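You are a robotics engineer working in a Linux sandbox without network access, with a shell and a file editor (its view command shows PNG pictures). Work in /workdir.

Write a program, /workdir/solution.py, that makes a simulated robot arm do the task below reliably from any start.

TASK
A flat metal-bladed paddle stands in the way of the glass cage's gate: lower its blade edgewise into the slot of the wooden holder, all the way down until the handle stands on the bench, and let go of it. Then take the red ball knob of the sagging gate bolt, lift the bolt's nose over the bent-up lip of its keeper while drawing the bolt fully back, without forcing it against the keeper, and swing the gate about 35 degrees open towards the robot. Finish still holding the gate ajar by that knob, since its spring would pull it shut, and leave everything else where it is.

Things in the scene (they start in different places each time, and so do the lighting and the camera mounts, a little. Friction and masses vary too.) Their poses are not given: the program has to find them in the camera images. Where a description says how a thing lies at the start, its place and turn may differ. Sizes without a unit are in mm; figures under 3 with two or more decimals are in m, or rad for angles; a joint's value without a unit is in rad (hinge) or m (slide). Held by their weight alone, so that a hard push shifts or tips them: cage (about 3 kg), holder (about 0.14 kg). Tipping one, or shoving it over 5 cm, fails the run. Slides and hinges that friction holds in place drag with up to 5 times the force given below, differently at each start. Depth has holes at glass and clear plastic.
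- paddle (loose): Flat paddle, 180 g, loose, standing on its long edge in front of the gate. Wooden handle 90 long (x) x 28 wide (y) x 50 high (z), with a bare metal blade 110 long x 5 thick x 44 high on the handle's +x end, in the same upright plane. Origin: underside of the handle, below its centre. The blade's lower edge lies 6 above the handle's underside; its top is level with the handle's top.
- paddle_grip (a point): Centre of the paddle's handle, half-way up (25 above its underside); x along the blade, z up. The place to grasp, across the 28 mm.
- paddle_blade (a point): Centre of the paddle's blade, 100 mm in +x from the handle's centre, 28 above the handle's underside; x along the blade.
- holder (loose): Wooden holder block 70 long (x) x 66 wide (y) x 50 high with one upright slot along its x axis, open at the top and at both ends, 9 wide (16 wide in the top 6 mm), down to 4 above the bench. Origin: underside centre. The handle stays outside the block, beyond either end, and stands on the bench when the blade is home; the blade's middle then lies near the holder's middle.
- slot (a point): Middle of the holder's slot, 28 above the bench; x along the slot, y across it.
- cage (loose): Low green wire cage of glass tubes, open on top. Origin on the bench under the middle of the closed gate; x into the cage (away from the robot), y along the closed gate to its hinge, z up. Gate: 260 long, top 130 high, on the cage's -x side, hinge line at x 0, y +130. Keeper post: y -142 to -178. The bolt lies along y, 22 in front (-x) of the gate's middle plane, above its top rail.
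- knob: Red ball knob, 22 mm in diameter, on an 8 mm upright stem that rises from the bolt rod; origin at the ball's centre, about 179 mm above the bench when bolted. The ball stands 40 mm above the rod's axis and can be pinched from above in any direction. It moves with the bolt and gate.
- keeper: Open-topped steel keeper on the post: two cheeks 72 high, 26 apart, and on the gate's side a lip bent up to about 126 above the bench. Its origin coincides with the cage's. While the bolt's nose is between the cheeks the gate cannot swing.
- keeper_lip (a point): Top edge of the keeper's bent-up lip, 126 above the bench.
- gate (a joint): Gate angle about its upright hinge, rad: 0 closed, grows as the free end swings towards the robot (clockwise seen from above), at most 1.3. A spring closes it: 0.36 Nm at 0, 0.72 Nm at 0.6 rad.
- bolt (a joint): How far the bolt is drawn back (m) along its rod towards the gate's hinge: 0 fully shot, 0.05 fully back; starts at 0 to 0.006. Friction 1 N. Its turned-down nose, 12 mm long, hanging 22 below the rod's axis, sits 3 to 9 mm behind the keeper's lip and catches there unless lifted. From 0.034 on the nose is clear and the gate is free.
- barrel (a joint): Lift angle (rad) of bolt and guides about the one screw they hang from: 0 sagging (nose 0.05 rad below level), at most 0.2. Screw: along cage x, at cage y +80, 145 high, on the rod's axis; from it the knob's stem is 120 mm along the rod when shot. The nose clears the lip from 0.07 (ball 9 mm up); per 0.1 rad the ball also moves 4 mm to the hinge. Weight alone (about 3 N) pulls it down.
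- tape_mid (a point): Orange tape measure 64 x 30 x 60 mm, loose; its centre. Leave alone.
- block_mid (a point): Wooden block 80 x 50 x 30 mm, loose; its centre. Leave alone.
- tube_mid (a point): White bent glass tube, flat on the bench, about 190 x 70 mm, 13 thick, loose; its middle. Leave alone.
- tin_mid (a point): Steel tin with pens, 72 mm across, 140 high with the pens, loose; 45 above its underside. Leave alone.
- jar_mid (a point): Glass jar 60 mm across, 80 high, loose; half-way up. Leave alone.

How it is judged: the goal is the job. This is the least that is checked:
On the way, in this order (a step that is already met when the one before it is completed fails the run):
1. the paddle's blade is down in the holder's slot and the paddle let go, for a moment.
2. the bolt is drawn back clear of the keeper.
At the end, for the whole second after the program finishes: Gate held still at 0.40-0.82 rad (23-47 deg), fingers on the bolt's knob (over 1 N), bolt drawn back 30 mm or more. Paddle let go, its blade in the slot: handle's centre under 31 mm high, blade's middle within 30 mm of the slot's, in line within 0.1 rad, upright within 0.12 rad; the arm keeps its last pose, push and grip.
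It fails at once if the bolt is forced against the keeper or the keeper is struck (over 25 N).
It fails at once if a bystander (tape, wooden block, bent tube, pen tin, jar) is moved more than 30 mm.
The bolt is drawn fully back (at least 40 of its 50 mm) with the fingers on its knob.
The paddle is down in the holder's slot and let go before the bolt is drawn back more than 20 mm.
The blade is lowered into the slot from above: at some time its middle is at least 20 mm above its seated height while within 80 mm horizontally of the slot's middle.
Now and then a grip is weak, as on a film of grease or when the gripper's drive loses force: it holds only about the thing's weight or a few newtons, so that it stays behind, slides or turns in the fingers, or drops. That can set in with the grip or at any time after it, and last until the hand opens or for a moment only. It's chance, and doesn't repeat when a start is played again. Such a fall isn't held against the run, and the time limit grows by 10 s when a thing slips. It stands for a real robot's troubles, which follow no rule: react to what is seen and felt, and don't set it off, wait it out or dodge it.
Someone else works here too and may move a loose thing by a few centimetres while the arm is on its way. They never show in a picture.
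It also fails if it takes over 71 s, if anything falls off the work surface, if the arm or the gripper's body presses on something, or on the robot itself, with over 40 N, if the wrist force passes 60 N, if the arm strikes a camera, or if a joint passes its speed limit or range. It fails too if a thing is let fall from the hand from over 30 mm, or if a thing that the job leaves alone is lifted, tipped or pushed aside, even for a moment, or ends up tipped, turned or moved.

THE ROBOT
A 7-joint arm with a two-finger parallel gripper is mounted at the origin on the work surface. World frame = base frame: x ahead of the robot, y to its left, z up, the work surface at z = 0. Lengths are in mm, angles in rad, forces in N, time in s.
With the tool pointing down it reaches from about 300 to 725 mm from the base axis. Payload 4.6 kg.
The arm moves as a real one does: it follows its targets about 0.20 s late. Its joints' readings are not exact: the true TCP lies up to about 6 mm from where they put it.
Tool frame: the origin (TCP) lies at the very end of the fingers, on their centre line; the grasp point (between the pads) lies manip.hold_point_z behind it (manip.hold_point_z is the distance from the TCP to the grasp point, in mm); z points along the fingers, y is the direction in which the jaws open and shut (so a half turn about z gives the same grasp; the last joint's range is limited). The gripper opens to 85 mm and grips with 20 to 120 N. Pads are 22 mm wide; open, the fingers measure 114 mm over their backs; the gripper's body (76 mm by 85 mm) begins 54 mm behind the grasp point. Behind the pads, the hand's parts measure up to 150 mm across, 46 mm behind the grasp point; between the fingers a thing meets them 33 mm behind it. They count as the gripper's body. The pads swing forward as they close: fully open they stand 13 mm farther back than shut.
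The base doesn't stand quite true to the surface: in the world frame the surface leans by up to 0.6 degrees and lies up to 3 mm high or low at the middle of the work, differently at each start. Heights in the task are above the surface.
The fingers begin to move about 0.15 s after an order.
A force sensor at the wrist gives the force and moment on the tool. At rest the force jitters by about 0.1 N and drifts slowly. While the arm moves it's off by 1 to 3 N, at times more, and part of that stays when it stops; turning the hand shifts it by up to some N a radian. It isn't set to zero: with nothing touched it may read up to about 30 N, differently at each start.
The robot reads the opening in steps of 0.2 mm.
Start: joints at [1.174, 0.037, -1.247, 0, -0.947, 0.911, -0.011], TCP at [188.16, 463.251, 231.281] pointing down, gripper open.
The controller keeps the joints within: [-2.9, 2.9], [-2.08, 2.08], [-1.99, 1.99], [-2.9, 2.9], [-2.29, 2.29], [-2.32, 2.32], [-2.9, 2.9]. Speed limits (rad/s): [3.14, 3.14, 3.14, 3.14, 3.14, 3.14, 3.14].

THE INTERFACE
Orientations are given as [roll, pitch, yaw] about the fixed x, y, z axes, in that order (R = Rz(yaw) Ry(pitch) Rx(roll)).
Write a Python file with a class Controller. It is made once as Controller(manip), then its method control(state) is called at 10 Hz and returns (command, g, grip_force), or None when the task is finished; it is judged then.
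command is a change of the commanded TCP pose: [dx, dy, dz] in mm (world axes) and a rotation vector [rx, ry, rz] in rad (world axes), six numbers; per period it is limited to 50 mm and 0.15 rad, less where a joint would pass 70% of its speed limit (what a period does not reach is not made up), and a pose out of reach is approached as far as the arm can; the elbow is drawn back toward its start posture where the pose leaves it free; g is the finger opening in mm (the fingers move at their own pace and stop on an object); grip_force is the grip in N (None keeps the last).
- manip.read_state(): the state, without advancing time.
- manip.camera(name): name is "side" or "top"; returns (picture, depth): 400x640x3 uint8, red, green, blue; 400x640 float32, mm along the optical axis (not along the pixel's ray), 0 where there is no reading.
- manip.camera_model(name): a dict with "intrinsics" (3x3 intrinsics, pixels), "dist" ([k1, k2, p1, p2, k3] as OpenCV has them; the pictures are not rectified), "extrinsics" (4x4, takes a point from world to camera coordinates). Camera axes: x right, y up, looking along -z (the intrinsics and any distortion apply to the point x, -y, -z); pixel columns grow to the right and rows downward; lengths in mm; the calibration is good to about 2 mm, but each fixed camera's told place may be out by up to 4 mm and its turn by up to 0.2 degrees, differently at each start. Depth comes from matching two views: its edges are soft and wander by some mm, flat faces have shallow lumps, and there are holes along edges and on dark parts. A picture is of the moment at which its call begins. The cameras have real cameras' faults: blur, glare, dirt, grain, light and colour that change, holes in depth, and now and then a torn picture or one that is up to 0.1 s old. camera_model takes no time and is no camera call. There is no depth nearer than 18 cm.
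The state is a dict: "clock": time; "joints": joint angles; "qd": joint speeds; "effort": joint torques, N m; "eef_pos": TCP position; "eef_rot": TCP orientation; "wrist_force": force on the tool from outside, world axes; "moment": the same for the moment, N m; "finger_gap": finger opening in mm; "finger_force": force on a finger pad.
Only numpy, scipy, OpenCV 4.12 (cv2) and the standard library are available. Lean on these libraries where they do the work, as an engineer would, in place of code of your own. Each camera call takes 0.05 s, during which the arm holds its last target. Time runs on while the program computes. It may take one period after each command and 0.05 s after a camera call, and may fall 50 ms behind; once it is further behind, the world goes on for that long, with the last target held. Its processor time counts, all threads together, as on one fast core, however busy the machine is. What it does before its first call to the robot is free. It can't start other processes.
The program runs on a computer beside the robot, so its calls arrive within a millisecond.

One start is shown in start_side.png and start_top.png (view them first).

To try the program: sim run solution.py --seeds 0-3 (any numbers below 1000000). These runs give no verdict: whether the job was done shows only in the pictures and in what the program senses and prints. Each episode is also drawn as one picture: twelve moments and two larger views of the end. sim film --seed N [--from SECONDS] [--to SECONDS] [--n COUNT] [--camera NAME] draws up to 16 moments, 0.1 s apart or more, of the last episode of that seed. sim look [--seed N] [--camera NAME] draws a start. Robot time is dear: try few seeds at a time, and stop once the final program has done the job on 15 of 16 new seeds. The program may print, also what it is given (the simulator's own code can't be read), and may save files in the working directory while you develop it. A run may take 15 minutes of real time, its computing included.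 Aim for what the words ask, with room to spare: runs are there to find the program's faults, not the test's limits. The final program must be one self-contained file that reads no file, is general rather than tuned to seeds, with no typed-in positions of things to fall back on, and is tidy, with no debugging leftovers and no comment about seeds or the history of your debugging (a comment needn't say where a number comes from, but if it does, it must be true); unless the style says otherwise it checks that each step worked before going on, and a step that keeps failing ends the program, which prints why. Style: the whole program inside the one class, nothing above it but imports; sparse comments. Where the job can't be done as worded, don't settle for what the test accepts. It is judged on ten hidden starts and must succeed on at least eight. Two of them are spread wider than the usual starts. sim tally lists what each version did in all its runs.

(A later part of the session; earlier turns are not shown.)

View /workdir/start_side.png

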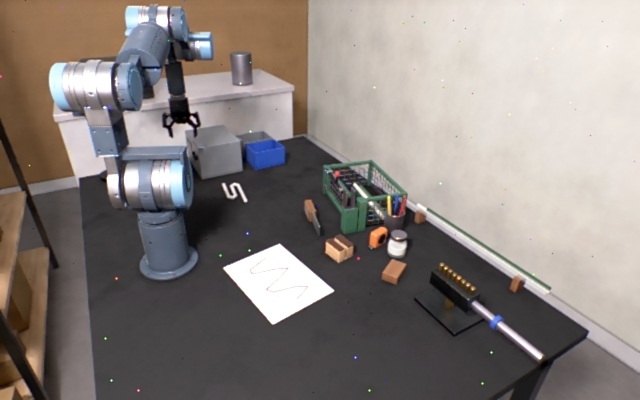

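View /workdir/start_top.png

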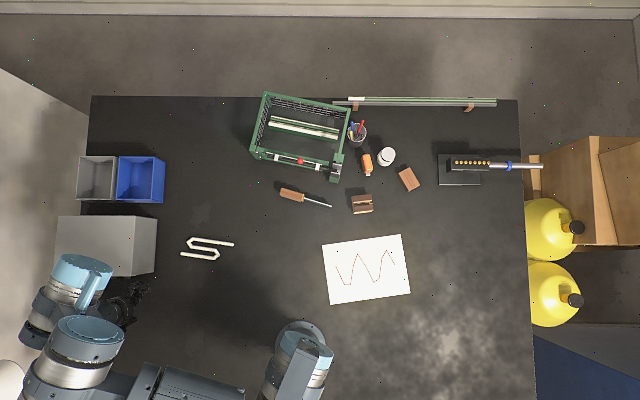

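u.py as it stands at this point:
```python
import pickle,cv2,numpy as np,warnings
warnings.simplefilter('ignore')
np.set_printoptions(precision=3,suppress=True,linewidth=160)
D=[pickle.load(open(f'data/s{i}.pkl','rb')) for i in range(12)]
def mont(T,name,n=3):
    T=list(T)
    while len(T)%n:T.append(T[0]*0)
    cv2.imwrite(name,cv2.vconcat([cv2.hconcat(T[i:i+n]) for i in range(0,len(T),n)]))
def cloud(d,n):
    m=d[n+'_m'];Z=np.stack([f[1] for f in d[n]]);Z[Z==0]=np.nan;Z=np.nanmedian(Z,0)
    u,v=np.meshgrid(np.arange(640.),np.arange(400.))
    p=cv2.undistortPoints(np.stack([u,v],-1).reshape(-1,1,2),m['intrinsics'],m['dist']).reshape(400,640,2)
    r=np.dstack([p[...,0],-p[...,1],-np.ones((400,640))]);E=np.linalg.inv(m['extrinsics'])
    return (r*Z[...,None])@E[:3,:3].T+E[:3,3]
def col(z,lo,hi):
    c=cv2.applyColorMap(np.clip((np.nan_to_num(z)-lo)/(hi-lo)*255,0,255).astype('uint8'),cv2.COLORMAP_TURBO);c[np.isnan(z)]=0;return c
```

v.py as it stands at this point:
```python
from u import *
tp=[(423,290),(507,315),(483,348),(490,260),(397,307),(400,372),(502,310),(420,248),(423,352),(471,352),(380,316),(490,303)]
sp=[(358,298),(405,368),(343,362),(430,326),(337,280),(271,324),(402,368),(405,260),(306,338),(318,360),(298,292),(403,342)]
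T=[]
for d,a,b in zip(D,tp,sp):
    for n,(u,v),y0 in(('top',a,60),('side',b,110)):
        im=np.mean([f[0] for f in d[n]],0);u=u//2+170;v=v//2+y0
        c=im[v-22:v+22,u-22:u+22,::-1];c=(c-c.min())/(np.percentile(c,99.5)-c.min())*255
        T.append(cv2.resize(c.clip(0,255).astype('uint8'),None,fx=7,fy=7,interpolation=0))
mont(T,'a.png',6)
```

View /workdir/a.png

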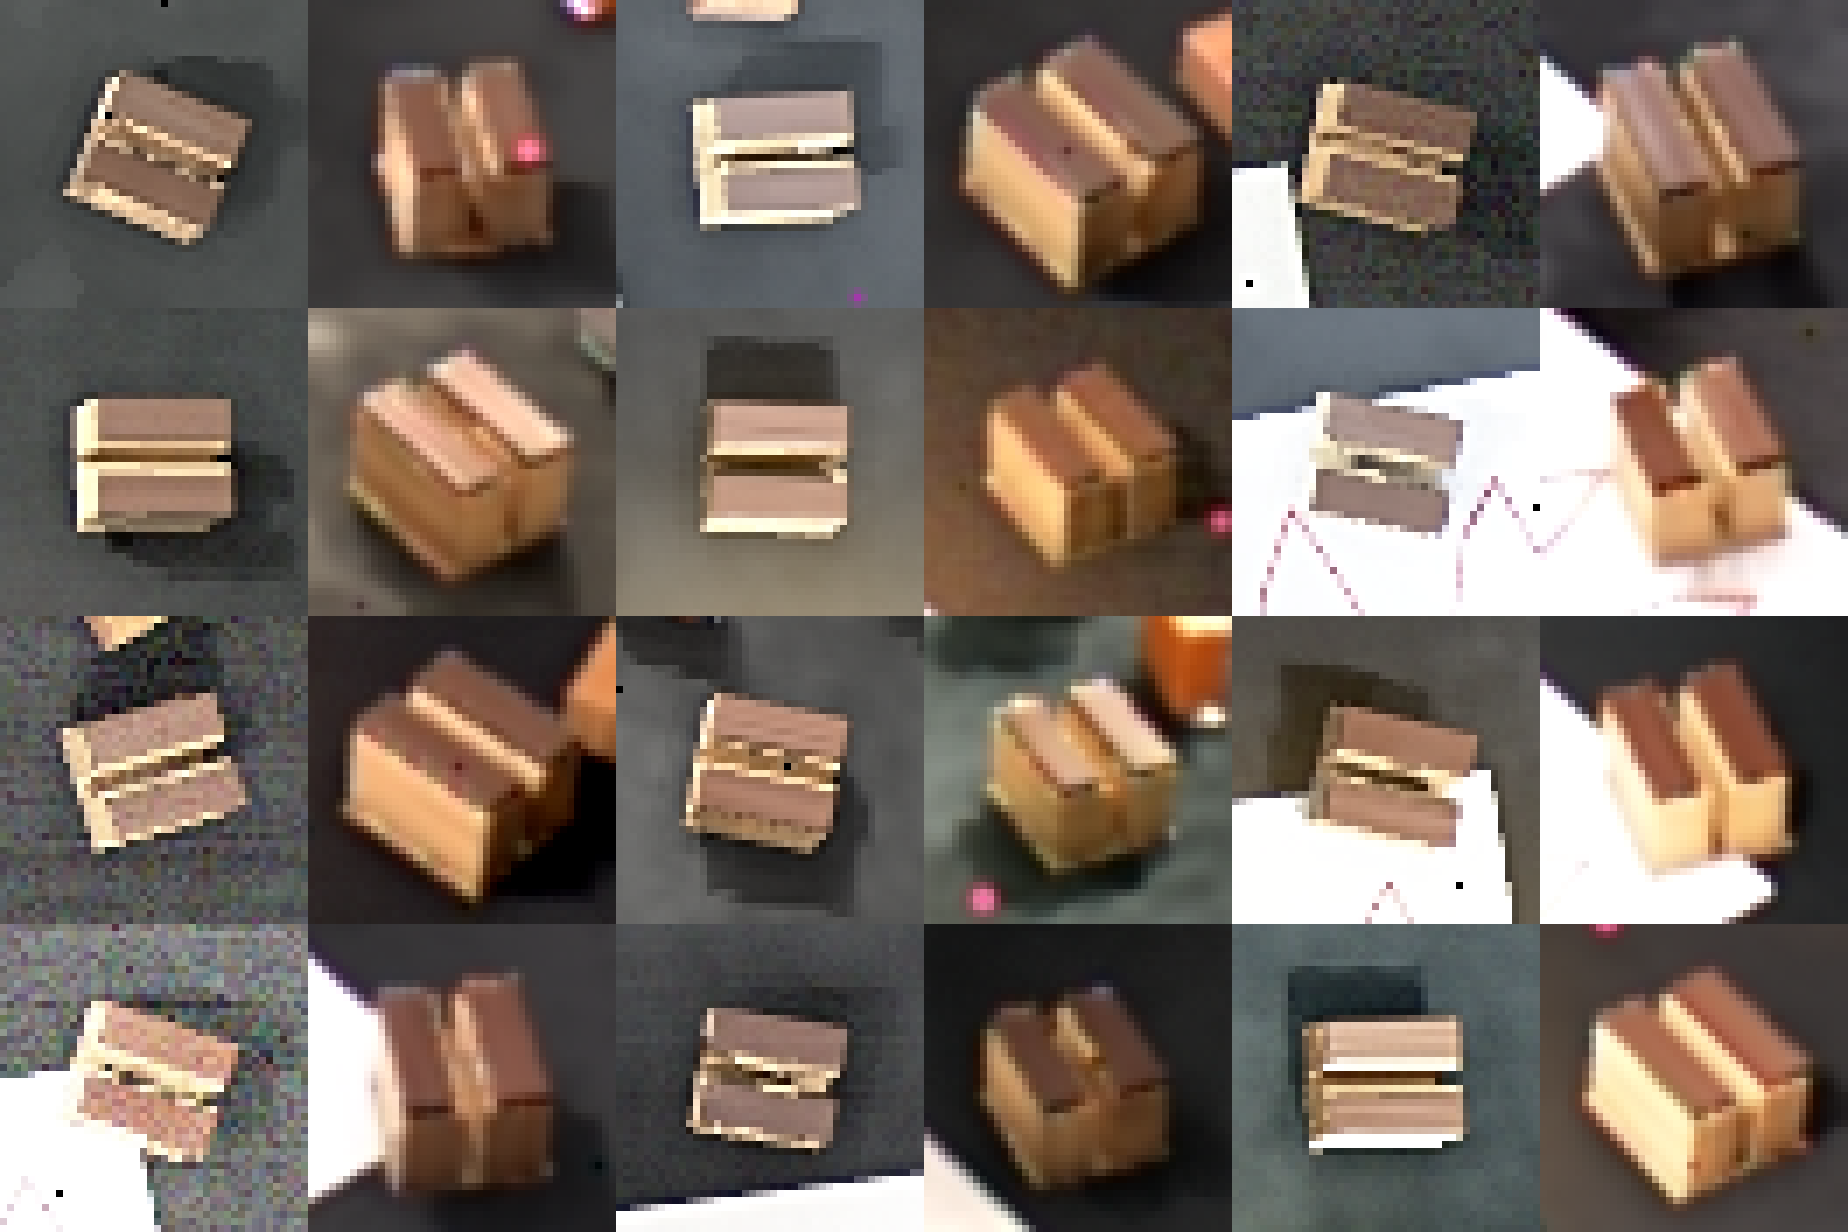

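```bash
cd /workdir; cat > per.py <<'E'
import cv2
import numpy as np
from scipy.spatial.transform import Rotation
class P:
    # Boxes: x range, y range, z range, material.
    PADDLE = ((-45, 45, -14, 14, 0, 50, 0), (45, 155, -2.5, 2.5, 6, 50, 1))
    HOLDER = ((-35, 35, -4.5, 4.5, 0, 4, 2),
              (-35, 35, 4.5, 33, 0, 44, 0), (-35, 35, -33, -4.5, 0, 44, 3),
              (-35, 35, 8, 33, 44, 49, 0), (-35, 35, -33, -8, 44, 49, 3),
              (-35, 35, 8, 33, 49, 50, 1), (-35, 35, -33, -8, 49, 50, 1))
    def __init__(self, models):
        self.cams={}
        for name,m in models.items():
            K, dist = np.array(m["intrinsics"], float), np.array(m["dist"], float)
            pose = np.linalg.inv(m["extrinsics"])
            pixels = np.dstack(np.meshgrid(np.arange(640.0), np.arange(400.0)))
            flat = cv2.undistortPoints(pixels.reshape(-1, 1, 2), K, dist).reshape(400, 640, 2)
            axes = pose[:3, :3] * [1, -1, -1]
            rays = np.dstack([flat, np.ones((400, 640))]) @ axes.T
            self.cams[name] = dict(K=K, dist=dist, eye=pose[:3, 3], axes=axes, rays=rays.astype(np.float32))
    def view(self,name,shots):
        cam=self.cams[name]
        pics=np.array([s[0] for s in shots]);dep=np.array([s[1] for s in shots])
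        n=(dep>0).sum(0)
        depth=np.where(2*n>=len(shots),dep.sum(0)/np.maximum(n,1),np.nan).astype(np.float32)
        if 'bench' not in cam: self.level(cam,depth)
        return dict(cam,pics=pics,depth=depth,height=(cam['eye'][2]+depth*cam['rays'][...,2]).astype(np.float32))
    def level(self,cam,depth):
        pts=(cam['eye']+cam['rays'][::2,::2]*depth[::2,::2,None]).reshape(-1,3)
        reach=np.hypot(pts[:,0],pts[:,1])
        pts=pts[(abs(pts[:,2])<25)&(pts[:,0]>150)&(reach>250)&(reach<800)]
        A=np.c_[pts[:,:2],np.ones(len(pts))];keep=np.ones(len(pts),bool)
        for _ in range(5):
            plane=np.linalg.lstsq(A[keep],pts[keep,2],rcond=None)[0]
            err=pts[:,2]-A@plane;keep=abs(err)<2.5*err[keep].std()
        shear=np.eye(3);shear[2,:2]=-plane[:2]
        cam.update(bench=plane,eye=shear@cam['eye']-[0,0,plane[2]],axes=shear@cam['axes'],rays=cam['rays']@shear.T.astype(np.float32))
    @staticmethod
    def project(view,pts):
        local=(np.reshape(pts,(-1,3))-view['eye'])@np.linalg.inv(view['axes']).T
        return cv2.projectPoints(local,np.zeros(3),np.zeros(3),view['K'],view['dist'])[0].reshape(-1,2)
    def slice(self,view,centre,half,z,cell):
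        n=int(half/cell)*2+1
        k=np.linspace(-1,1,33)*(n//2)*cell
        gx,gy=np.meshgrid(centre[0]+k,centre[1]+k)
        uv=self.project(view,np.dstack([gx,gy,np.full_like(gx,z)])).reshape(33,33,2)
        from scipy.ndimage import zoom
        uv=[zoom(uv[...,i],n/33,order=1,mode='nearest').astype(np.float32) for i in (0,1)]
        return cv2.remap(view['height'],uv[0],uv[1],cv2.INTER_LINEAR,borderValue=np.nan)
    def search(self,view,boxes,centre,radius,yaws,cell=3.0):
        top=max(b[5] for b in boxes)
        tops=np.array([b[:4] for b in boxes if b[5]==top],float)
        lo,hi=tops[:,::2].min(0),tops[:,1::2].max(0)
        mid=(lo+hi)/2
        m=int((np.linalg.norm(hi-lo)/2+15)/cell)
        seen=self.slice(view,centre,radius+m*cell,top,cell)-top
        evid=np.nan_to_num(np.interp(seen,[-28,-6,8,22],[-1,1,1,-0.3]),nan=-0.3).astype(np.float32)
        gx,gy=np.meshgrid(*[np.arange(-m,m+1,dtype=np.float32)*cell]*2)
        best=(-1,None)
        for yaw in yaws:
            c,s=np.cos(yaw),np.sin(yaw)
            x,y=c*gx+s*gy+mid[0],c*gy-s*gx+mid[1]
            out=np.min([np.maximum(np.maximum(a-x,x-b),np.maximum(p-y,y-q)) for a,b,p,q in tops],0)
            inner=np.clip(0.5-out/cell,0,1);ring=(out>2)&(out<13)
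            kern=(inner/inner.sum()-ring/ring.sum())/2
            sc=cv2.matchTemplate(evid,kern.astype(np.float32),cv2.TM_CCORR)
            _,v,_,at=cv2.minMaxLoc(sc)
            if v>best[0]:
                xy=np.array(centre[:2])+(np.array(at)-len(sc)//2)*cell-[c*mid[0]-s*mid[1],s*mid[0]+c*mid[1]]
                best=(v,np.array([*xy,0,0,0,yaw]))
        return best
    @staticmethod
    def corners(boxes,pose):
        pts=np.array([[(x,y,z) for x in b[0:2] for y in b[2:4] for z in b[4:6]] for b in boxes],float)
        return Rotation.from_euler('xyz',pose[3:]).apply(pts.reshape(-1,3))+pose[:3]
    FACES=((0,1,3,2),(4,5,7,6),(0,1,5,4),(2,3,7,6),(0,2,6,4),(1,3,7,5))
    def render(self,view,boxes,pose,origin,size,fine=6):
        w,h=size
        uv=self.project(view,self.corners(boxes,pose)).reshape(-1,8,2)
        uv=np.round(((uv-origin+0.5)*fine-0.5)*16).astype(np.int32)
        eye=Rotation.from_euler('xyz',pose[3:]).inv().apply(view['eye']-pose[:3])
        B=np.array(boxes)
        far=abs(eye-np.clip(eye,B[:,0:6:2],B[:,1:6:2])).sum(1)
        lab=np.zeros((h*fine,w*fine),np.uint8)
        for i in np.argsort(-far):
            for f,q in enumerate(self.FACES):
                if (eye[f//2]>B[i,f])==bool(f%2):
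                    cv2.fillConvexPoly(lab,uv[i,list(q)],1+3*int(B[i,6])+f//2,shift=4)
        L=4+3*int(B[:,6].max())
        idx=np.arange(h*w).reshape(h,1,w,1)*L+lab.reshape(h,fine,w,fine)
        return np.bincount(idx.ravel(),minlength=h*w*L).reshape(h,w,L).astype(np.float32)/fine**2
    def refine(self,view,boxes,pose,spread,blur=0.7,dbg=None):
        start=np.array(pose,float);pose=start.copy()
        spread=np.array(spread,float);free=np.flatnonzero(spread)
        uv=self.project(view,self.corners(boxes,pose))
        lo=np.maximum(uv.min(0).astype(int)-8,0);hi=np.minimum(uv.max(0).astype(int)+9,[640,400])
        pic=np.median(view['pics'][:,lo[1]:hi[1],lo[0]:hi[0]],0).astype(np.float32)
        pic=pic@np.float32([[.4,.7,.2],[.7,0,-.7],[-.4,.8,-.4]]).T
        for extra in (1.5,1.5,1,1,.5,.5,.5,.5):
            sig=np.hypot(blur,extra)
            def cover(p): return cv2.GaussianBlur(self.render(view,boxes,p,lo,hi-lo),(0,0),sig)
            sharp=self.render(view,boxes,pose,lo,hi-lo)
            dist=cv2.distanceTransform((sharp[...,0]>0.7).astype(np.uint8),cv2.DIST_L2,3)
            clear=(dist>1.5+extra).astype(np.float32)[...,None]
            both=np.dstack([pic*clear,clear])
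            both=cv2.GaussianBlur(both,(0,0),1.2)+1e-3*cv2.GaussianBlur(both,(0,0),5)
            back=both[...,:3]/(both[...,3:]+1e-12)
            use=dist<2.5+extra
            C=cv2.GaussianBlur(sharp,(0,0),sig)[use];back=back[use]
            I=cv2.GaussianBlur(pic,(0,0),extra)[use]-C[:,:1]*back
            A=C[:,1:].astype(float);w=np.ones((len(A),1))
            mean=I.sum(0)/A.sum()
            for _ in range(3):
                G=np.linalg.inv(A.T@(w*A)+0.05*np.eye(A.shape[1]))
                col=G@(A.T@(w*I)+0.05*mean)
                r=I-A@col;e=(r**2).sum(1,keepdims=True);s2=np.percentile(e,70)+1
                w=1/(1+e/(3*s2))
            J=[]
            for k in free:
                d=np.zeros(6);d[k]=1.0 if k<3 else 0.015
                dC=(cover(pose+d)-cover(pose-d))[use]/(2*d[k])
                j=dC[:,:1]*back+dC[:,1:]@col
                J.append((np.sqrt(w)*(j-A@(G@(A.T@(w*j))))).ravel())
            J=np.array(J);var=4*s2
            H=J@J.T/var+np.diag(spread[free]**-2.)
            pose[free]+=np.linalg.solve(H,J@(np.sqrt(w)*r).ravel()/var+(start-pose)[free]/spread[free]**2)
        if dbg is not None:
            mod=pic.copy();mod[use]=C[:,:1]*back+A@col
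            dbg.append((pic,mod,np.sqrt(np.diag(np.linalg.inv(H)))))
        return pose
E
cat > v.py <<'E'
from u import *
from per import P
import time
cv2.setNumThreads(1)
T=[];S=[]
Mi=np.linalg.inv(np.float32([[.4,.7,.2],[.7,0,-.7],[-.4,.8,-.4]]))
for d in D:
    p=P({n:d[n+'_m'] for n in('top','side')});V={n:p.view(n,d[n]) for n in ('top','side')}
    for B,ym in((p.PADDLE,2*np.pi),(p.HOLDER,np.pi)):
        t=time.process_time()
        sc,q=p.search(V['top'],B,(450,0),600,np.arange(-ym,0,0.1),4);t1=time.process_time()
        dbg=[]
        a=p.refine(V['top'],B,q,[10,10,0,0,0,.2],0.4,dbg);t2=time.process_time()
        sc2,q2=p.search(V['side'],B,a[:2],130,a[5]+np.arange(-.6,.61,.06))
        b=p.refine(V['side'],B,q2,[10,10,0,0,0,.2],0.8,dbg)
        print(round(sc,2),round(sc2,2),a[[0,1,5]],'coarse',(q-a)[[0,1,5]],(q2-b)[[0,1,5]],'side-top',(b-a)[[0,1,5]],dbg[0][2],dbg[1][2],round(t1-t,2),round(t2-t1,2))
        for x in dbg: T+=[cv2.resize((i@Mi.T)[...,::-1].clip(0,255).astype('uint8'),(230,160),interpolation=0) for i in x[:2]]
mont(T,'a.png',8)
E
OMP_NUM_THREADS=1 python3 v.py
```

View /workdir/a.png

```text
0.75 0.71 [515.438 220.239  -1.736] coarse [ 2.156 -2.475 -0.047] [ -6.301 -14.094   0.018] side-top [-5.645 -3.657 -0.018] [0.182 0.406 0.002] [0.375 0.787 0.004] 0.08 0.03
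0.82 0.73 [ 520.589 -302.84    -1.961] coarse [-2.589  2.84   0.019] [-5.836 -5.344 -0.005] side-top [-3.164 -0.656  0.005] [0.27  0.341 0.009] [0.324 0.523 0.008] 0.03 0.03
0.75 0.69 [455.475 239.38   -1.622] coarse [-0.794 -0.384  0.039] [ -5.529 -15.868  -0.002] side-top [ 5.363 -4.205  0.002] [0.17  0.37  0.002] [0.344 0.814 0.005] 0.07 0.03
0.8 0.69 [ 466.981 -448.855   -1.533] coarse [-0.981  0.855 -0.009] [-6.086 -5.739 -0.076] side-top [ 6.086 -6.261  0.016] [0.266 0.368 0.008] [0.206 0.313 0.006] 0.03 0.03
0.82 0.7 [477.704  36.453  -1.502] coarse [-0.516 -1.664  0.019] [-5.45  -9.92  -0.001] side-top [-4.334 -1.211  0.001] [0.211 0.445 0.003] [0.275 0.615 0.003] 0.07 0.03
0.82 0.73 [ 420.988 -418.34    -1.792] coarse [1.012 2.34  0.05 ] [-6.144 -8.776 -0.052] side-top [-2.856  2.776 -0.008] [0.262 0.297 0.008] [0.293 0.44  0.009] 0.03 0.03
0.73 0.61 [493.555 123.589  -4.389] coarse [-1.774 -3.635  0.006] [-8.462 -9.251 -0.102] side-top [ 1.556  0.381 -0.018] [0.207 0.362 0.006] [0.36  0.639 0.009] 0.07 0.03
0.82 0.64 [ 563.717 -403.063   -1.559] coarse [-1.717  3.063  0.018] [-6.374 -8.109 -0.012] side-top [0.374 5.109 0.012] [0.137 0.217 0.005] [0.28  0.384 0.009] 0.03 0.03
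0.76 0.62 [473.756 194.99   -1.449] coarse [ 3.432 -0.2   -0.034] [ -4.22  -10.089  -0.015] side-top [-2.448 -1.317  0.015] [0.198 0.41  0.002] [0.342 0.797 0.005] 0.07 0.03
0.77 0.66 [ 491.687 -238.229   -1.594] coarse [ 2.313  2.229 -0.047] [-7.616 -7.23  -0.033] side-top [ 4.616 -1.77   0.033] [0.29  0.499 0.009] [0.285 0.522 0.008] 0.03 0.03
0.8 0.69 [417.667 196.093  -1.493] coarse [-0.479 -1.304  0.01 ] [ -4.333 -12.303   0.002] side-top [-2.943 -1.864 -0.002] [0.192 0.418 0.002] [0.395 0.903 0.005] 0.07 0.03
0.75 0.72 [ 359.421 -252.557   -1.777] coarse [-1.421  0.557 -0.065] [-3.953 -7.038 -0.006] side-top [-2.047 -1.962  0.006] [0.411 0.405 0.013] [0.444 0.571 0.01 ] 0.03 0.03
0.69 0.71 [418.072  65.604  -1.568] coarse [ 0.61   1.392 -0.016] [ -4.251 -16.322   0.003] side-top [ 4.071  5.322 -0.003] [0.221 0.521 0.003] [0.297 0.84  0.004] 0.07 0.03
0.77 0.63 [ 492.559 -450.941   -1.284] coarse [-2.559  2.941 -0.058] [-5.832 -7.329 -0.074] side-top [2.832 4.329 0.014] [0.244 0.347 0.008] [0.209 0.305 0.006] 0.03 0.03
0.74 0.54 [447.778 286.527  -1.328] coarse [-1.38  -1.786  0.045] [-6.317 -9.036  0.001] side-top [-3.898 -3.575 -0.001] [0.212 0.369 0.002] [0.355 0.767 0.004] 0.07 0.03
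0.8 0.64 [ 602.863 -271.099   -1.756] coarse [-0.863 -0.901  0.015] [-8.558 -9.048 -0.132] side-top [-3.442  6.048  0.012] [0.286 0.302 0.009] [0.385 0.684 0.012] 0.03 0.03
0.74 0.58 [492.843 131.144  -1.321] coarse [-2.445 -2.403  0.038] [ -3.221 -11.38    0.003] side-top [-1.354 -4.321 -0.003] [0.209 0.379 0.002] [0.312 0.639 0.004] 0.07 0.03
0.8 0.73 [ 405.83  -312.571   -1.758] coarse [0.17  0.571 0.017] [-3.806 -7.23   0.027] side-top [-2.194 -4.77  -0.027] [0.32  0.496 0.009] [0.317 0.428 0.008] 0.03 0.03
0.76 0.53 [514.073 140.424  -0.932] coarse [-2.981 -1.922  0.049] [-2.213 -8.049 -0.018] side-top [-12.566  -1.786   0.018] [0.41  0.506 0.003] [0.409 0.464 0.004] 0.07 0.04
0.83 0.78 [ 405.035 -377.831   -1.926] coarse [ 0.965  1.831 -0.015] [-4.289 -6.674 -0.024] side-top [-7.711  3.674  0.024] [0.43  0.464 0.013] [0.317 0.493 0.007] 0.03 0.03
0.81 0.67 [521.284  92.34   -1.464] coarse [-0.097 -1.551 -0.019] [-5.236 -9.713 -0.007] side-top [-3.615  1.4    0.007] [0.197 0.419 0.002] [0.325 0.806 0.004] 0.07 0.03
0.77 0.64 [ 450.554 -231.476   -1.693] coarse [ 3.446 -0.524 -0.048] [-3.861 -9.536  0.046] side-top [ 0.861  6.536 -0.046] [0.313 0.393 0.01 ] [0.325 0.553 0.01 ] 0.03 0.03
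0.75 0.73 [450.305 254.973  -1.671] coarse [ 1.863 -0.32  -0.012] [ -9.34  -21.645   0.007] side-top [ 5.855  4.368 -0.007] [0.247 0.512 0.003] [0.415 1.112 0.004] 0.07 0.03
0.77 0.68 [ 490.942 -406.199   -1.573] coarse [-0.942  2.199  0.031] [-5.74  -5.922 -0.046] side-top [ 5.74  -0.078  0.046] [0.252 0.662 0.009] [0.295 0.451 0.01 ] 0.03 0.03
```

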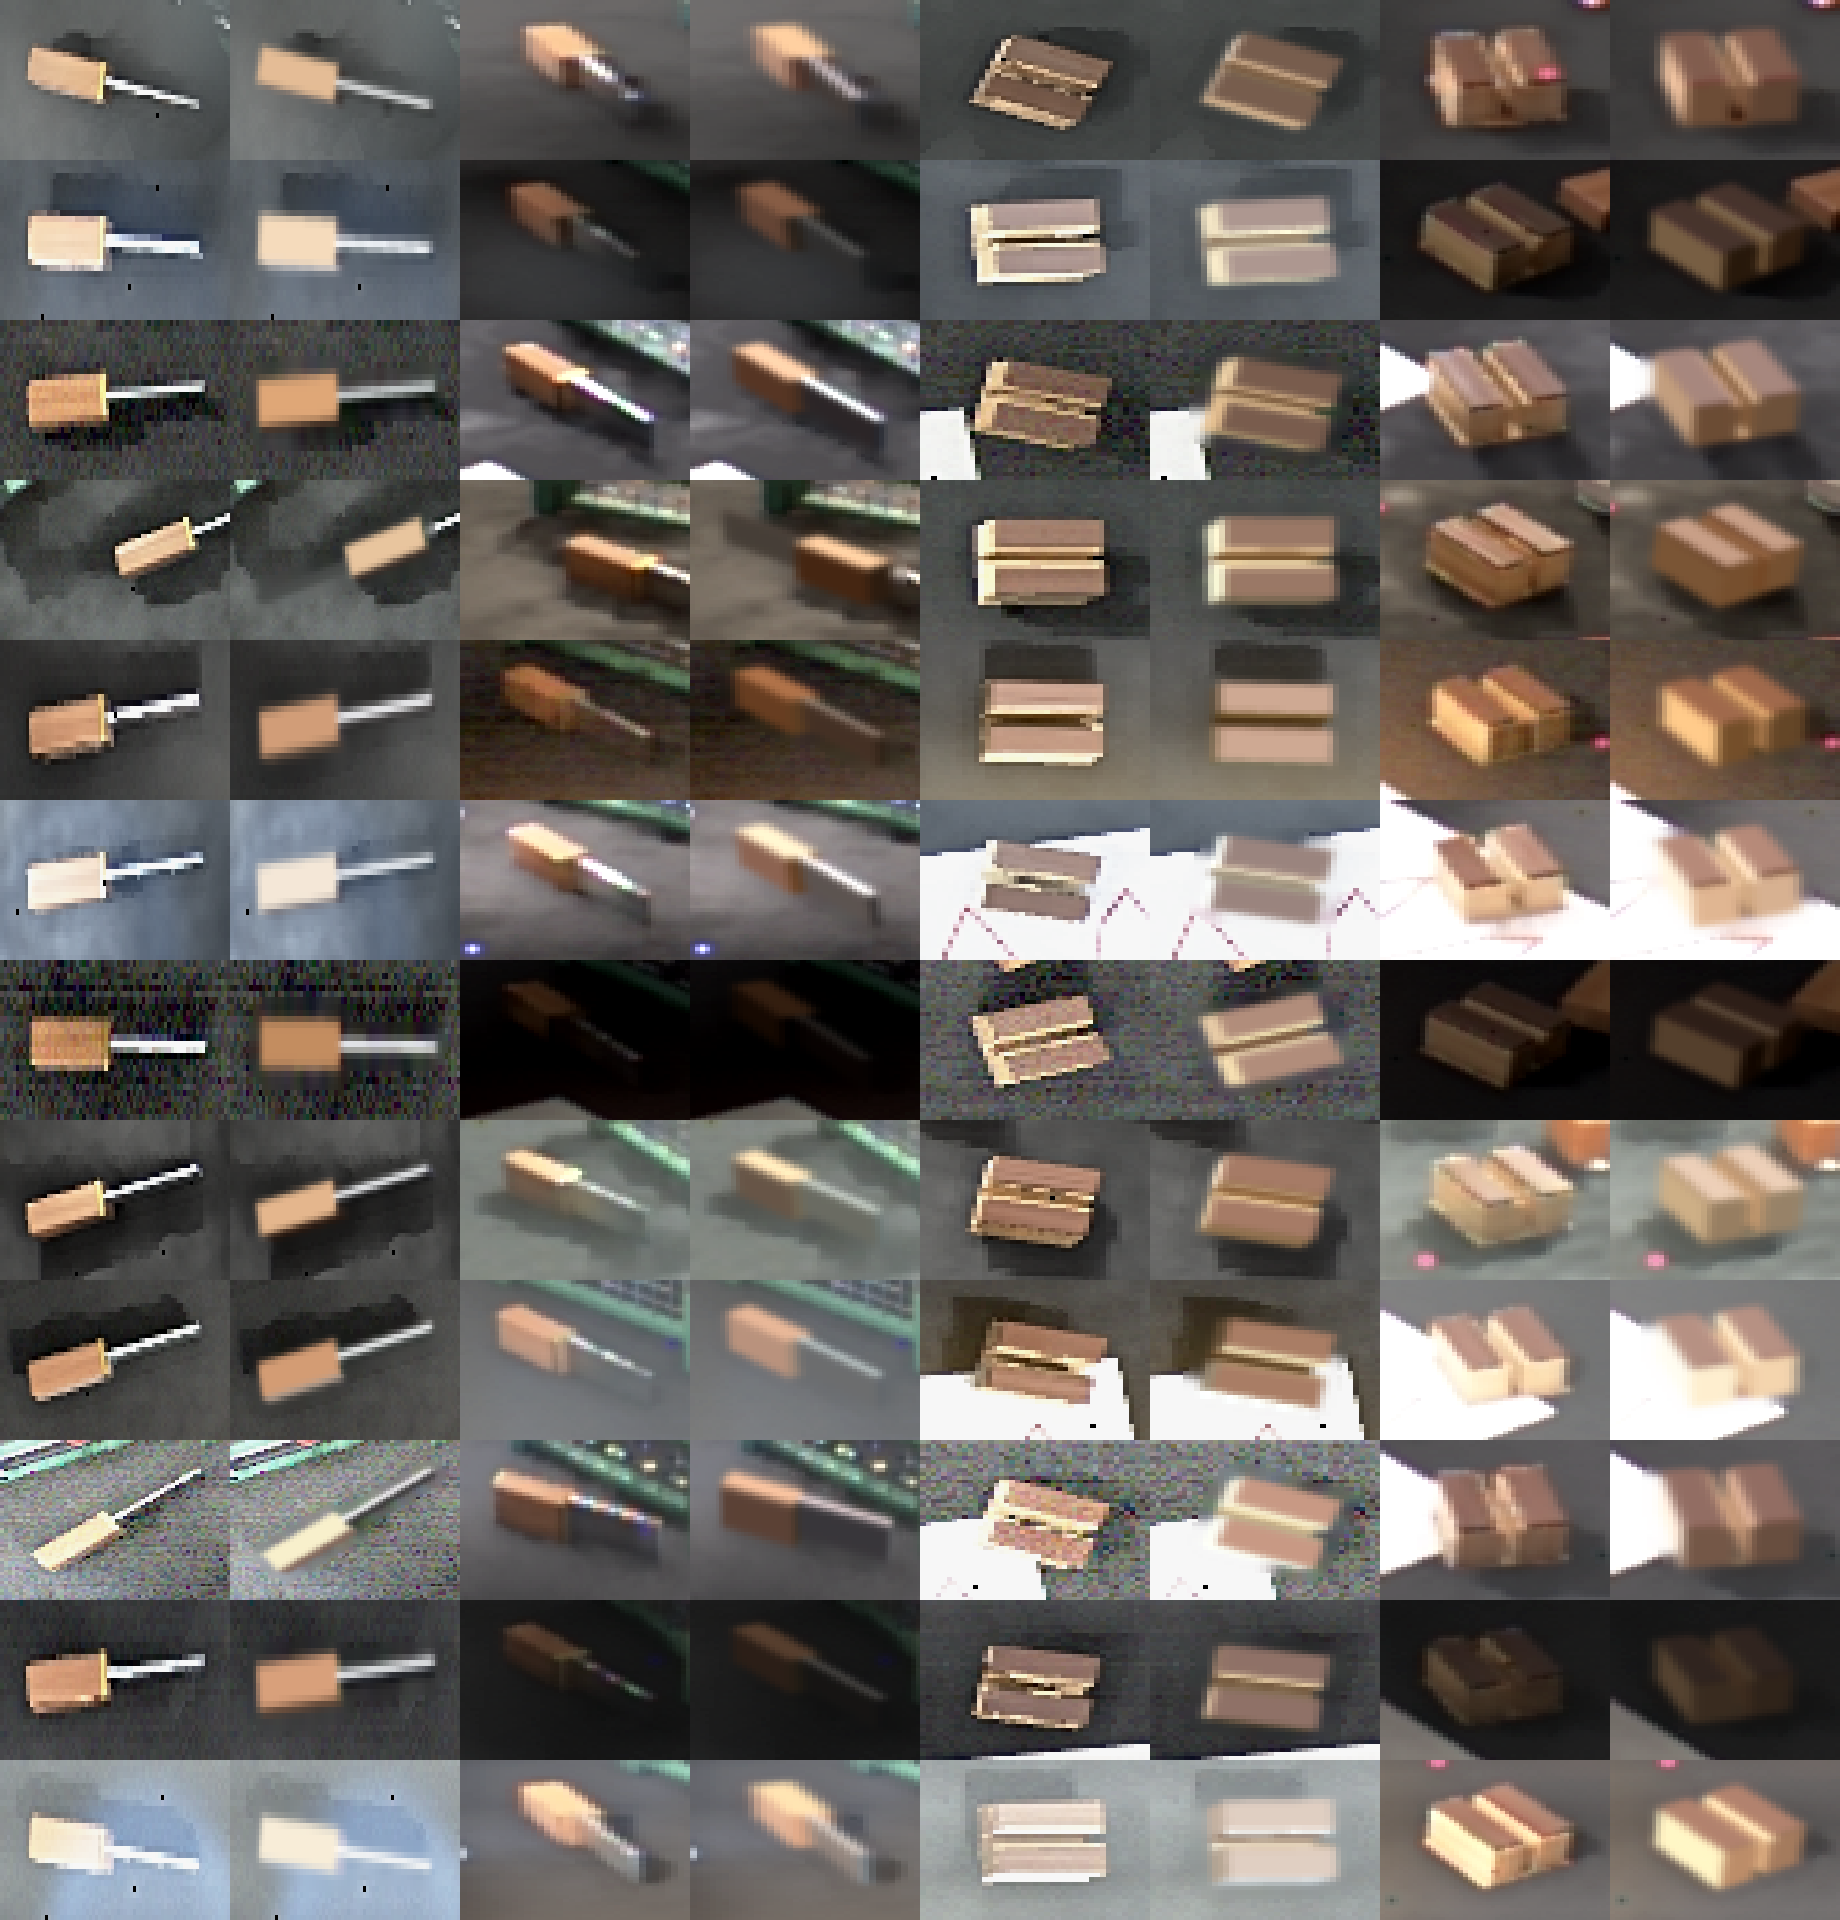

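```bash
cd /workdir; sim look --seed 0 --camera x; sim look --seed 0
python3 - <<'E'
s=open('per.py').read()
s=s.replace("""out=np.min([np.maximum(np.maximum(a-x,x-b),np.maximum(p-y,y-q)) for a,b,p,q in tops],0)
            inner=np.clip(0.5-out/cell,0,1);ring=(out>2)&(out<13)
            kern=(inner/inner.sum()-ring/ring.sum())/2""","""outs=np.array([np.maximum(np.maximum(a-x,x-b),np.maximum(p-y,y-q)) for a,b,p,q in tops])
            inner=np.clip(0.5-outs/cell,0,1);ring=(outs.min(0)>2)&(outs<13)
            kern=(inner/inner.sum((1,2),keepdims=True)-ring/ring.sum((1,2),keepdims=True)).mean(0)/2""")
s=s.replace("[-28,-6,8,22]","[-40,-8,8,22]").replace("(1.5,1.5,1,1,.5,.5,.5,.5)","self.SCHED").replace("    def __init__","    SCHED=(1.5,1.5,1,1,.5,.5,.5,.5)\n    def __init__")
open('per.py','w').write(s)
E
cat > v.py <<'E'
from u import *
from per import P
cv2.setNumThreads(1)
PV=[]
for d in D:
    p=P({n:d[n+'_m'] for n in('top','side')});V={n:p.view(n,d[n]) for n in ('top','side')};PV.append((p,V))
acc={}
def rect(p,v,pose,g):
    from scipy.spatial.transform import Rotation as R
    uv=p.project(v,R.from_euler('xyz',pose[3:]).apply(g.reshape(-1,3))+pose[:3]).reshape(*g.shape[:2],2).astype('f4')
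    return cv2.remap(v['pics'].mean(0).astype('f4'),uv,None,cv2.INTER_CUBIC)
for sch in [(1.5,1.5,1,1,.5,.5,.5,.5),(1.5,)*3+(1,)*3+(.5,)*20]:
  P.SCHED=sch;print()
  for p,V in PV:
    o=[]
    for k,(B,ym) in enumerate(((p.PADDLE,2*np.pi),(p.HOLDER,np.pi))):
        sc,q=p.search(V['top'],B,(450,0),600,np.arange(-ym,0,0.06),4)
        a=p.refine(V['top'],B,q,[10,10,0,0,0,.2],0.4)
        a2=p.refine(V['top'],B,a+[2,2,0,0,0,.06],[10,10,0,0,0,.2],0.4)
        b=p.refine(V['side'],B,a,[10,10,0,0,0,.2],0.8)
        b2=p.refine(V['side'],B,a+[2,2,0,0,0,.06],[10,10,0,0,0,.2],0.8)
        o+=[round(sc,2),(b-a)[[0,1,5]],np.array([a2[5]-a[5],b2[5]-b[5]])]
        X,Y=np.meshgrid(np.arange(-60,170,.25),np.arange(45,-45,-.25))
        if len(sch)>10:
          acc.setdefault((k,0),[]).append(rect(p,V['top'],a,np.dstack([X,Y,X*0+50])))
          acc.setdefault((k,1),[]).append(rect(p,V['side'],b,np.dstack([X,Y,X*0+50])))
          acc.setdefault((k,2),[]).append(rect(p,V['side'],b,np.dstack([X,X*0-(14,33)[k],Y+25])))
          acc.setdefault((k,3),[]).append(rect(p,V['side'],b,np.dstack([X*0+(45,35)[k],X,Y+25])))
    print(*o)
T=[]
for k in sorted(acc,key=lambda k:k[::-1]):
    im=(np.mean(acc[k],0)*1.15).clip(0,255).astype('uint8')[...,::-1].copy();im[20::40,::40]=(0,255,0);T.append(im)
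mont(T,'a.png',2)
E
OMP_NUM_THREADS=1 python3 v.py
```

View /workdir/a.png

```text
picture: /workdir/pics/look_2.png

0.75 [-5.365 -3.226 -0.018] [0.042 0.007] 0.75 [-3.1   -0.559  0.005] [ 0.001 -0.003]
0.69 [ 5.491 -3.814  0.001] [0.    0.001] 0.75 [ 5.953 -6.248  0.017] [-0.014 -0.001]
0.77 [-4.396 -1.268  0.003] [ 0.041 -0.   ] 0.78 [-2.685  2.909 -0.008] [ 0.    -0.001]
0.75 [ 0.712  2.341 -0.002] [ 0.    -0.001] 0.76 [0.497 5.149 0.018] [ 0.001 -0.005]
0.75 [-2.338 -1.996  0.015] [ 0.001 -0.002] 0.74 [ 4.348 -1.916  0.039] [-0.    -0.002]
0.73 [-2.763 -1.421 -0.002] [0.041 0.   ] 0.75 [-1.986 -1.916  0.008] [-0.001  0.002]
0.57 [ 4.144  5.295 -0.003] [ 0. -0.] 0.74 [2.767 4.322 0.016] [ 0.    -0.004]
0.76 [-3.922 -3.394 -0.001] [0.048 0.   ] 0.73 [-3.459  5.823  0.025] [ 0.001 -0.01 ]
0.74 [-1.332 -3.94  -0.003] [ 0.038 -0.002] 0.77 [-2.193 -4.724 -0.027] [0.001 0.   ]
0.82 [-12.419  -1.95    0.019] [0.059 0.178] 0.79 [-6.925  3.74   0.017] [ 0.002 -0.   ]
0.74 [-3.514  1.561  0.007] [0.04  0.001] 0.75 [ 0.721  6.764 -0.032] [0.002 0.001]
0.68 [ 5.872  4.208 -0.007] [-0. -0.] 0.71 [5.402 0.007 0.04 ] [-0.001  0.023]

0.75 [-5.332 -3.013 -0.017] [0.    0.001] 0.75 [-3.051 -0.684  0.01 ] [ 0. -0.]
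0.69 [ 5.472 -3.995  0.   ] [-0.     0.001] 0.75 [ 5.198 -6.402  0.03 ] [-0.    -0.001]
0.77 [-4.37  -1.305  0.002] [0.    0.001] 0.78 [-2.692  2.872 -0.011] [-0.001  0.001]
0.75 [ 0.69   2.597 -0.002] [0.    0.002] 0.76 [0.633 4.863 0.006] [ 0. -0.]
0.75 [-2.458 -1.49   0.015] [-0.    -0.003] 0.74 [ 4.677 -1.541  0.031] [-0.001  0.005]
0.73 [-2.796 -1.298 -0.002] [ 0.041 -0.001] 0.75 [-1.676 -1.732  0.002] [0.    0.004]
0.57 [ 4.107  5.649 -0.003] [0.    0.001] 0.74 [2.785 4.248 0.016] [-0.002 -0.001]
0.76 [-3.951 -3.693 -0.001] [0.049 0.   ] 0.73 [-3.101  6.27  -0.016] [-0.001  0.022]
0.74 [-1.313 -4.074 -0.004] [0.038 0.002] 0.77 [-2.334 -4.512 -0.02 ] [0.001 0.003]
0.82 [-12.696  -1.456   0.018] [-0.     0.007] 0.79 [-7.487  3.861  0.018] [-0.001 -0.   ]
0.74 [-3.589  1.656  0.007] [0.04 0.  ] 0.75 [ 0.422  6.551 -0.038] [ 0.    -0.009]
0.68 [ 6.061  5.203 -0.008] [-0.    -0.001] 0.71 [ 3.424 -0.181  0.053] [-0.    -0.004]
refused: cameras: side, top
```

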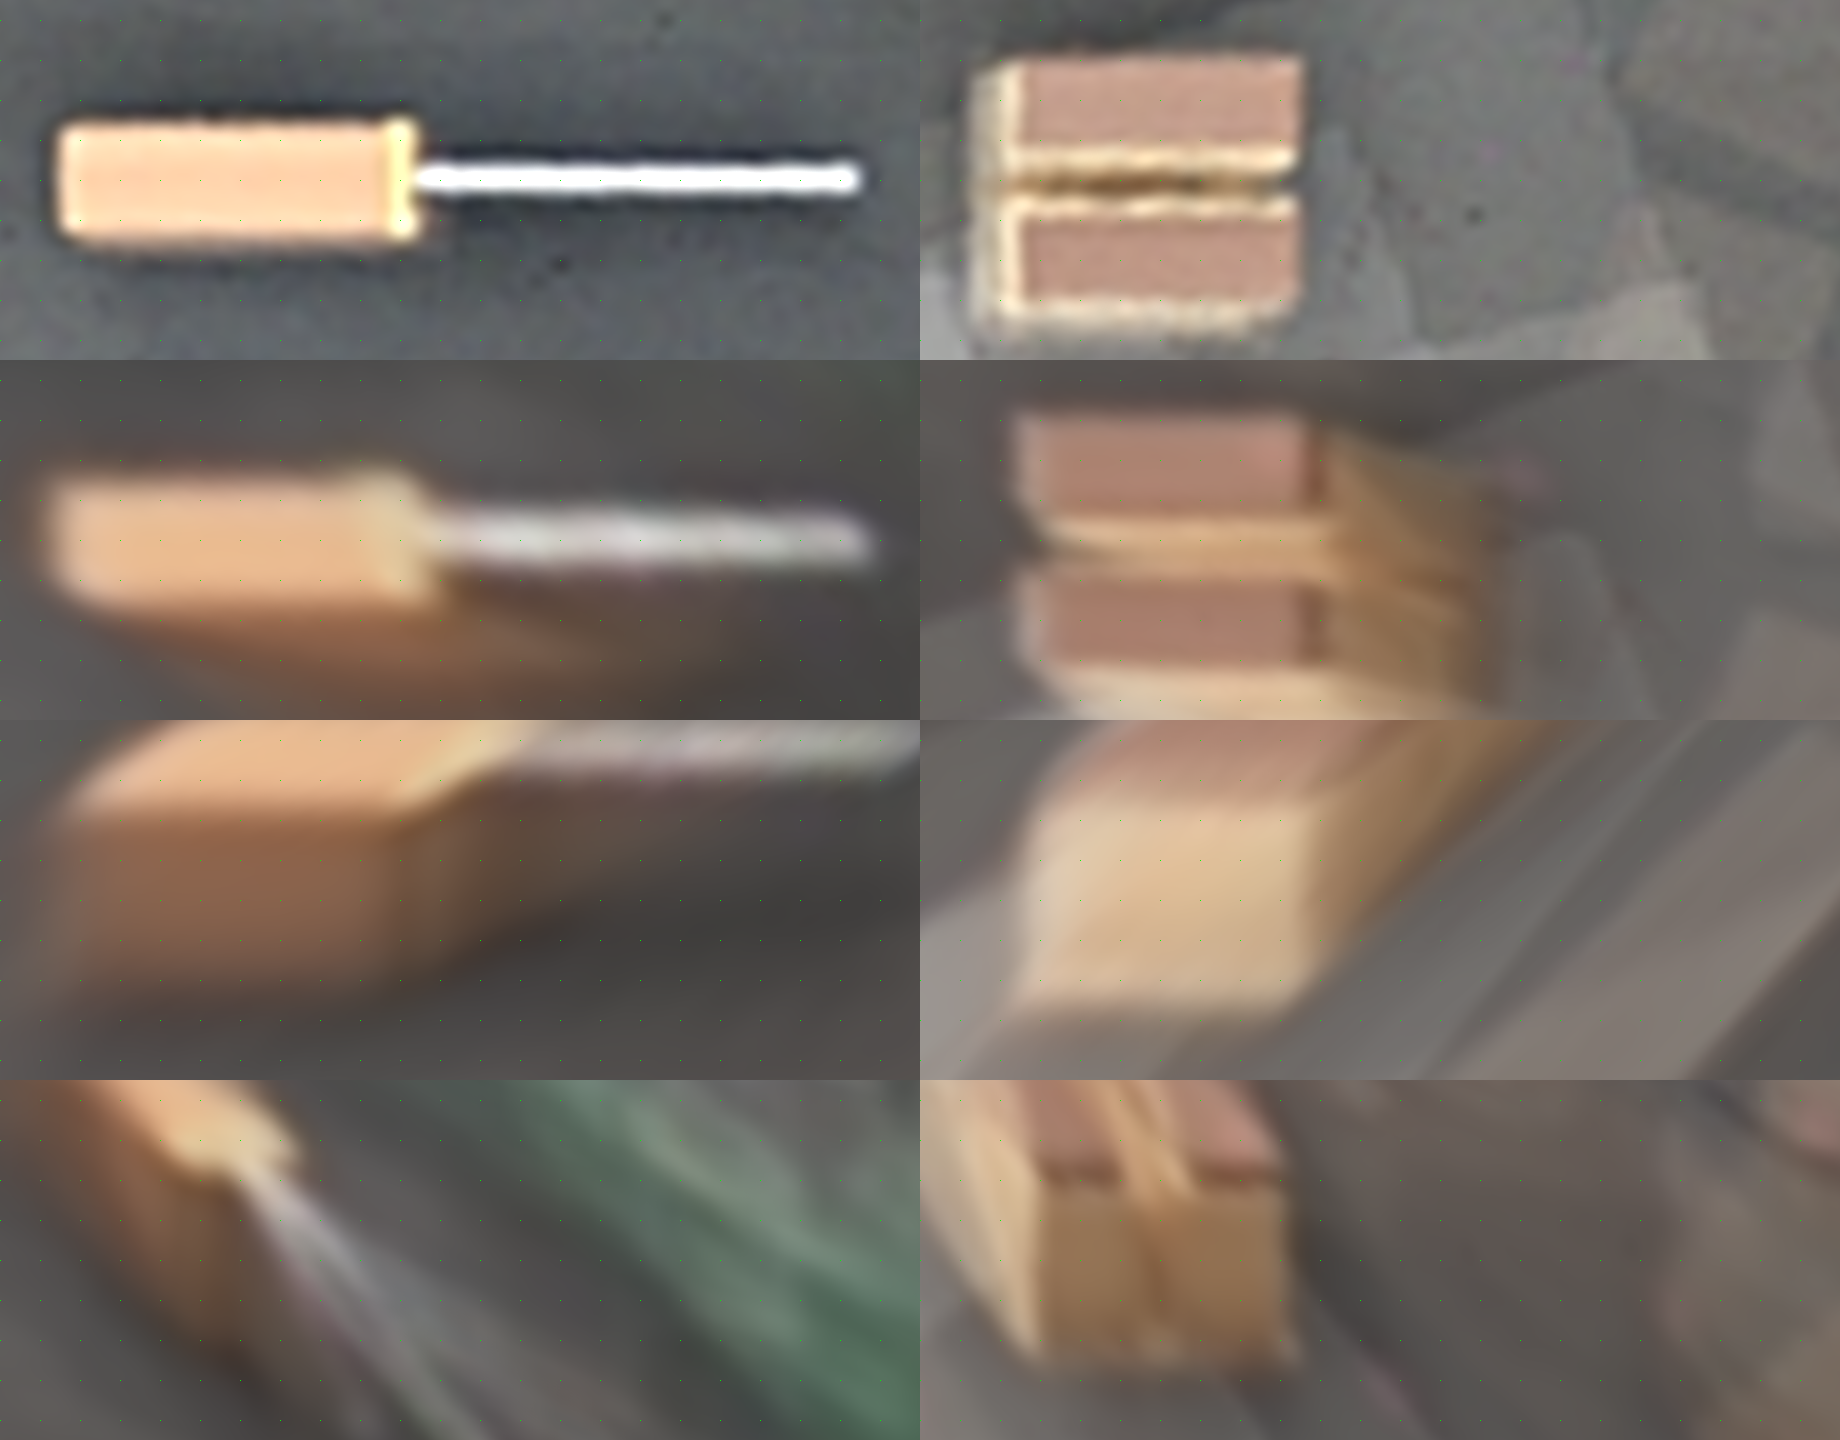

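```bash
cd /workdir; sed -i 's/^        return pose$/        self.res=np.sqrt(e).mean()\/pic.std()\n        return pose/; s/w=1\/(1+e\/(3\*s2))/w=1\/(1+e\/(self.ROB*s2))/; s/0.05\*np.eye/self.RID*np.eye/; s/0.05\*mean/self.RID*mean/; s/^    SCHED=/    ROB=3;RID=.05;GAM=1;CH=1\n    SCHED=/' per.py
sed -i 's/pic=pic@np.float32(\[\[.4,.7,.2\],\[.7,0,-.7\],\[-.4,.8,-.4\]\]).T/pic=(255*(pic\/pic.max())**self.GAM)@np.float32([[.4,.7,.2],[.7,0,-.7],[-.4,.8,-.4]]).T*np.float32([1,self.CH,self.CH])/' per.py
cat > v.py <<'E'
from u import *
from per import P
from multiprocessing import Pool
cv2.setNumThreads(1)
PV=[]
for d in D:
    p=P({n:d[n+'_m'] for n in('top','side')});V={n:p.view(n,d[n]) for n in ('top','side')}
    sc,q=p.search(V['top'],P.HOLDER,(450,0),600,np.arange(-np.pi,0,0.06),4);PV.append((p,V,q))
base=dict(i=9.5,o=31.5,z=51,l=35,bt=.1,bs=.7,ex=.6,rob=3,rid=.05,gam=1,ch=1,sh=0,foot=0)
def run(ch):
    k=dict(base,**ch);i,o,z,l,s,f=[k[x] for x in('i','o','z','l','sh','foot')]
    B=[(-35,35,-4.5,4.5,0,4,2),(-35+s,35-s,4.5,33-s,0,44,0),(-35+s,35-s,-33+s,-4.5,0,44,3),(-35+s,35-s,8,33-s,44,50,4),(-35+s,35-s,-33+s,-8,44,50,3),(-l,l,i,o,50,z,1),(-l,l,-o,-i,50,z,1)]
    if f:B+=[(-35,35,-33-f,-33,0,4,3),(-35,35,33,33+f,0,4,3)]
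    P.SCHED=(1.5,1.5,1,1)+(k['ex'],)*8;P.ROB=k['rob'];P.RID=k['rid'];P.GAM=k['gam'];P.CH=k['ch'];R=[]
    for p,V,q in PV:
        a=p.refine(V['top'],B,q,[10,10,0,0,0,.2],k['bt']);r=p.res
        b=p.refine(V['side'],B,a,[10,10,0,0,0,.2],k['bs']);R.append((b[5]-a[5],r,p.res,a[5],b[5]))
    return ch,np.array(R)
C=[{}]+[{k:v} for k,vs in dict(i=(8,9,10.5),o=(30.5,32,33),z=(50.3,52),l=(34,36),bt=(.4,),bs=(.5,.9),ex=(.3,.9),rob=(1,10,100),rid=(1,5),gam=(1.5,2.2),ch=(.5,2),sh=(.7,-.7),foot=(2,5)).items() for v in vs]
out=Pool(4).map(run,C)
for ch,R in out:print(ch,np.sqrt((R[:,0]**2).mean()).round(4),(R[:,1:3].mean(0)*100),(R[:,0]*1000).round().astype(int))
print(np.std([R[:,3:] for c,R in out],0).T)
E
OMP_NUM_THREADS=1 python3 v.py
```

```text
{} 0.0228 [18.947 16.144] [  4  25 -19 -12  29  33   8  -6  -6  33 -34  28]
{'i': 8} 0.0232 [16.766 15.671] [  4  14 -19  -9  21  23  17  20 -10  34 -22  49]
{'i': 9} 0.0217 [17.14  15.783] [ -1  27 -15 -11   3  20   8  -3  -8  39 -25  43]
{'i': 10.5} 0.0229 [18.974 16.138] [  7  26 -19 -15  27  30   8  12  -7  36 -30  30]
{'o': 30.5} 0.0225 [18.891 16.147] [  5  25 -17 -18  29  27  12  -5  -6  35 -30  28]
{'o': 32} 0.0189 [18.295 15.364] [  6  11  -6   9  31  15   7  24   0  32 -26  24]
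{'o': 33} 0.0207 [18.353 15.757] [  8  29  -9   9  28  22   9  23  -8  32 -21  25]
{'z': 50.3} 0.0221 [18.942 16.31 ] [  4  28 -21 -17  27  24  15  12  -9  35 -30  23]
{'z': 52} 0.0209 [18.067 15.808] [  7  31  -8   5  21  12  12  13  -6  29 -29  39]
{'l': 34} 0.0226 [18.922 16.381] [  7  27 -22 -23  29  24  14  13 -10  32 -29  24]
{'l': 36} 0.0179 [18.266 15.82 ] [ 11  27  -7   2  -3  -5  10   1 -12  36 -20  31]
{'bt': 0.4} 0.0216 [19.61  16.157] [  1  15 -18 -12  29  27   7   5  -7  34 -32  33]
{'bs': 0.5} 0.025 [18.947 16.469] [ 10  30 -14  -9  31  31   9   3 -11  46 -34  28]
{'bs': 0.9} 0.0212 [18.947 16.275] [ -2  22 -29 -14  29  25   9  -5  -8  25 -30  28]
{'ex': 0.3} 0.0215 [28.023 19.154] [ 14  33  -5   5  22   8  14  -6  -6  26 -43  30]
{'ex': 0.9} 0.0236 [14.369 14.093] [ -2  11 -29 -18  29  13  14   0 -18  44 -28  34]
{'rob': 1} 0.0225 [19.074 16.198] [  0  23 -14 -22  29  15   7  -4  -6  40 -35  30]
{'rob': 10} 0.0209 [19.089 16.222] [  7  10 -30  -1  25  32  13  12 -11  24 -25  30]
{'rob': 100} 0.0213 [19.647 16.411] [  5  14 -44 -23  21  14   9   7 -14  25 -13  32]
{'rid': 1} 0.0215 [20.616 17.338] [  0  18 -25  -7  32  14  14  -8 -20  31 -25  33]
{'rid': 5} 0.0268 [23.487 19.342] [ 11  20 -39 -13  36  15  21  -5 -51  29 -20  23]
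{'gam': 1.5} 0.0211 [24.611 21.434] [  9   8 -23 -13  21  24   1   4  -4  28 -42  30]
{'gam': 2.2} 0.0199 [28.556 25.794] [ -4   2 -21 -18   5  16 -13  -1  -4  24 -42  33]
{'ch': 0.5} 0.0246 [17.959 14.689] [  9  27 -19 -10  28  39   9  13  -3  36 -36  29]
{'ch': 2} 0.03 [21.542 19.119] [ 11  24 -26 -16  30   2  71 -10 -15  36 -20  34]
{'sh': 0.7} 0.0208 [17.368 15.064] [11 40 -3  3 26 16 16 16 -2 27 -5 35]
{'sh': -0.7} 0.0246 [20.543 17.737] [  0  29 -20   1  11  15  10  -4 -20  38 -52  31]
{'foot': 2} 0.0194 [19.694 16.934] [ -7  30 -28  -6  23   7  15 -11  -5  17 -34  20]
{'foot': 5} 0.018 [22.04  18.922] [ -7  29 -34 -12  22   5   5 -11  -4  15 -24  15]
[[0.003 0.007 0.004 0.004 0.007 0.006 0.011 0.005 0.004 0.005 0.004 0.007]
 [0.004 0.004 0.007 0.007 0.004 0.007 0.005 0.009 0.006 0.006 0.008 0.004]]
```

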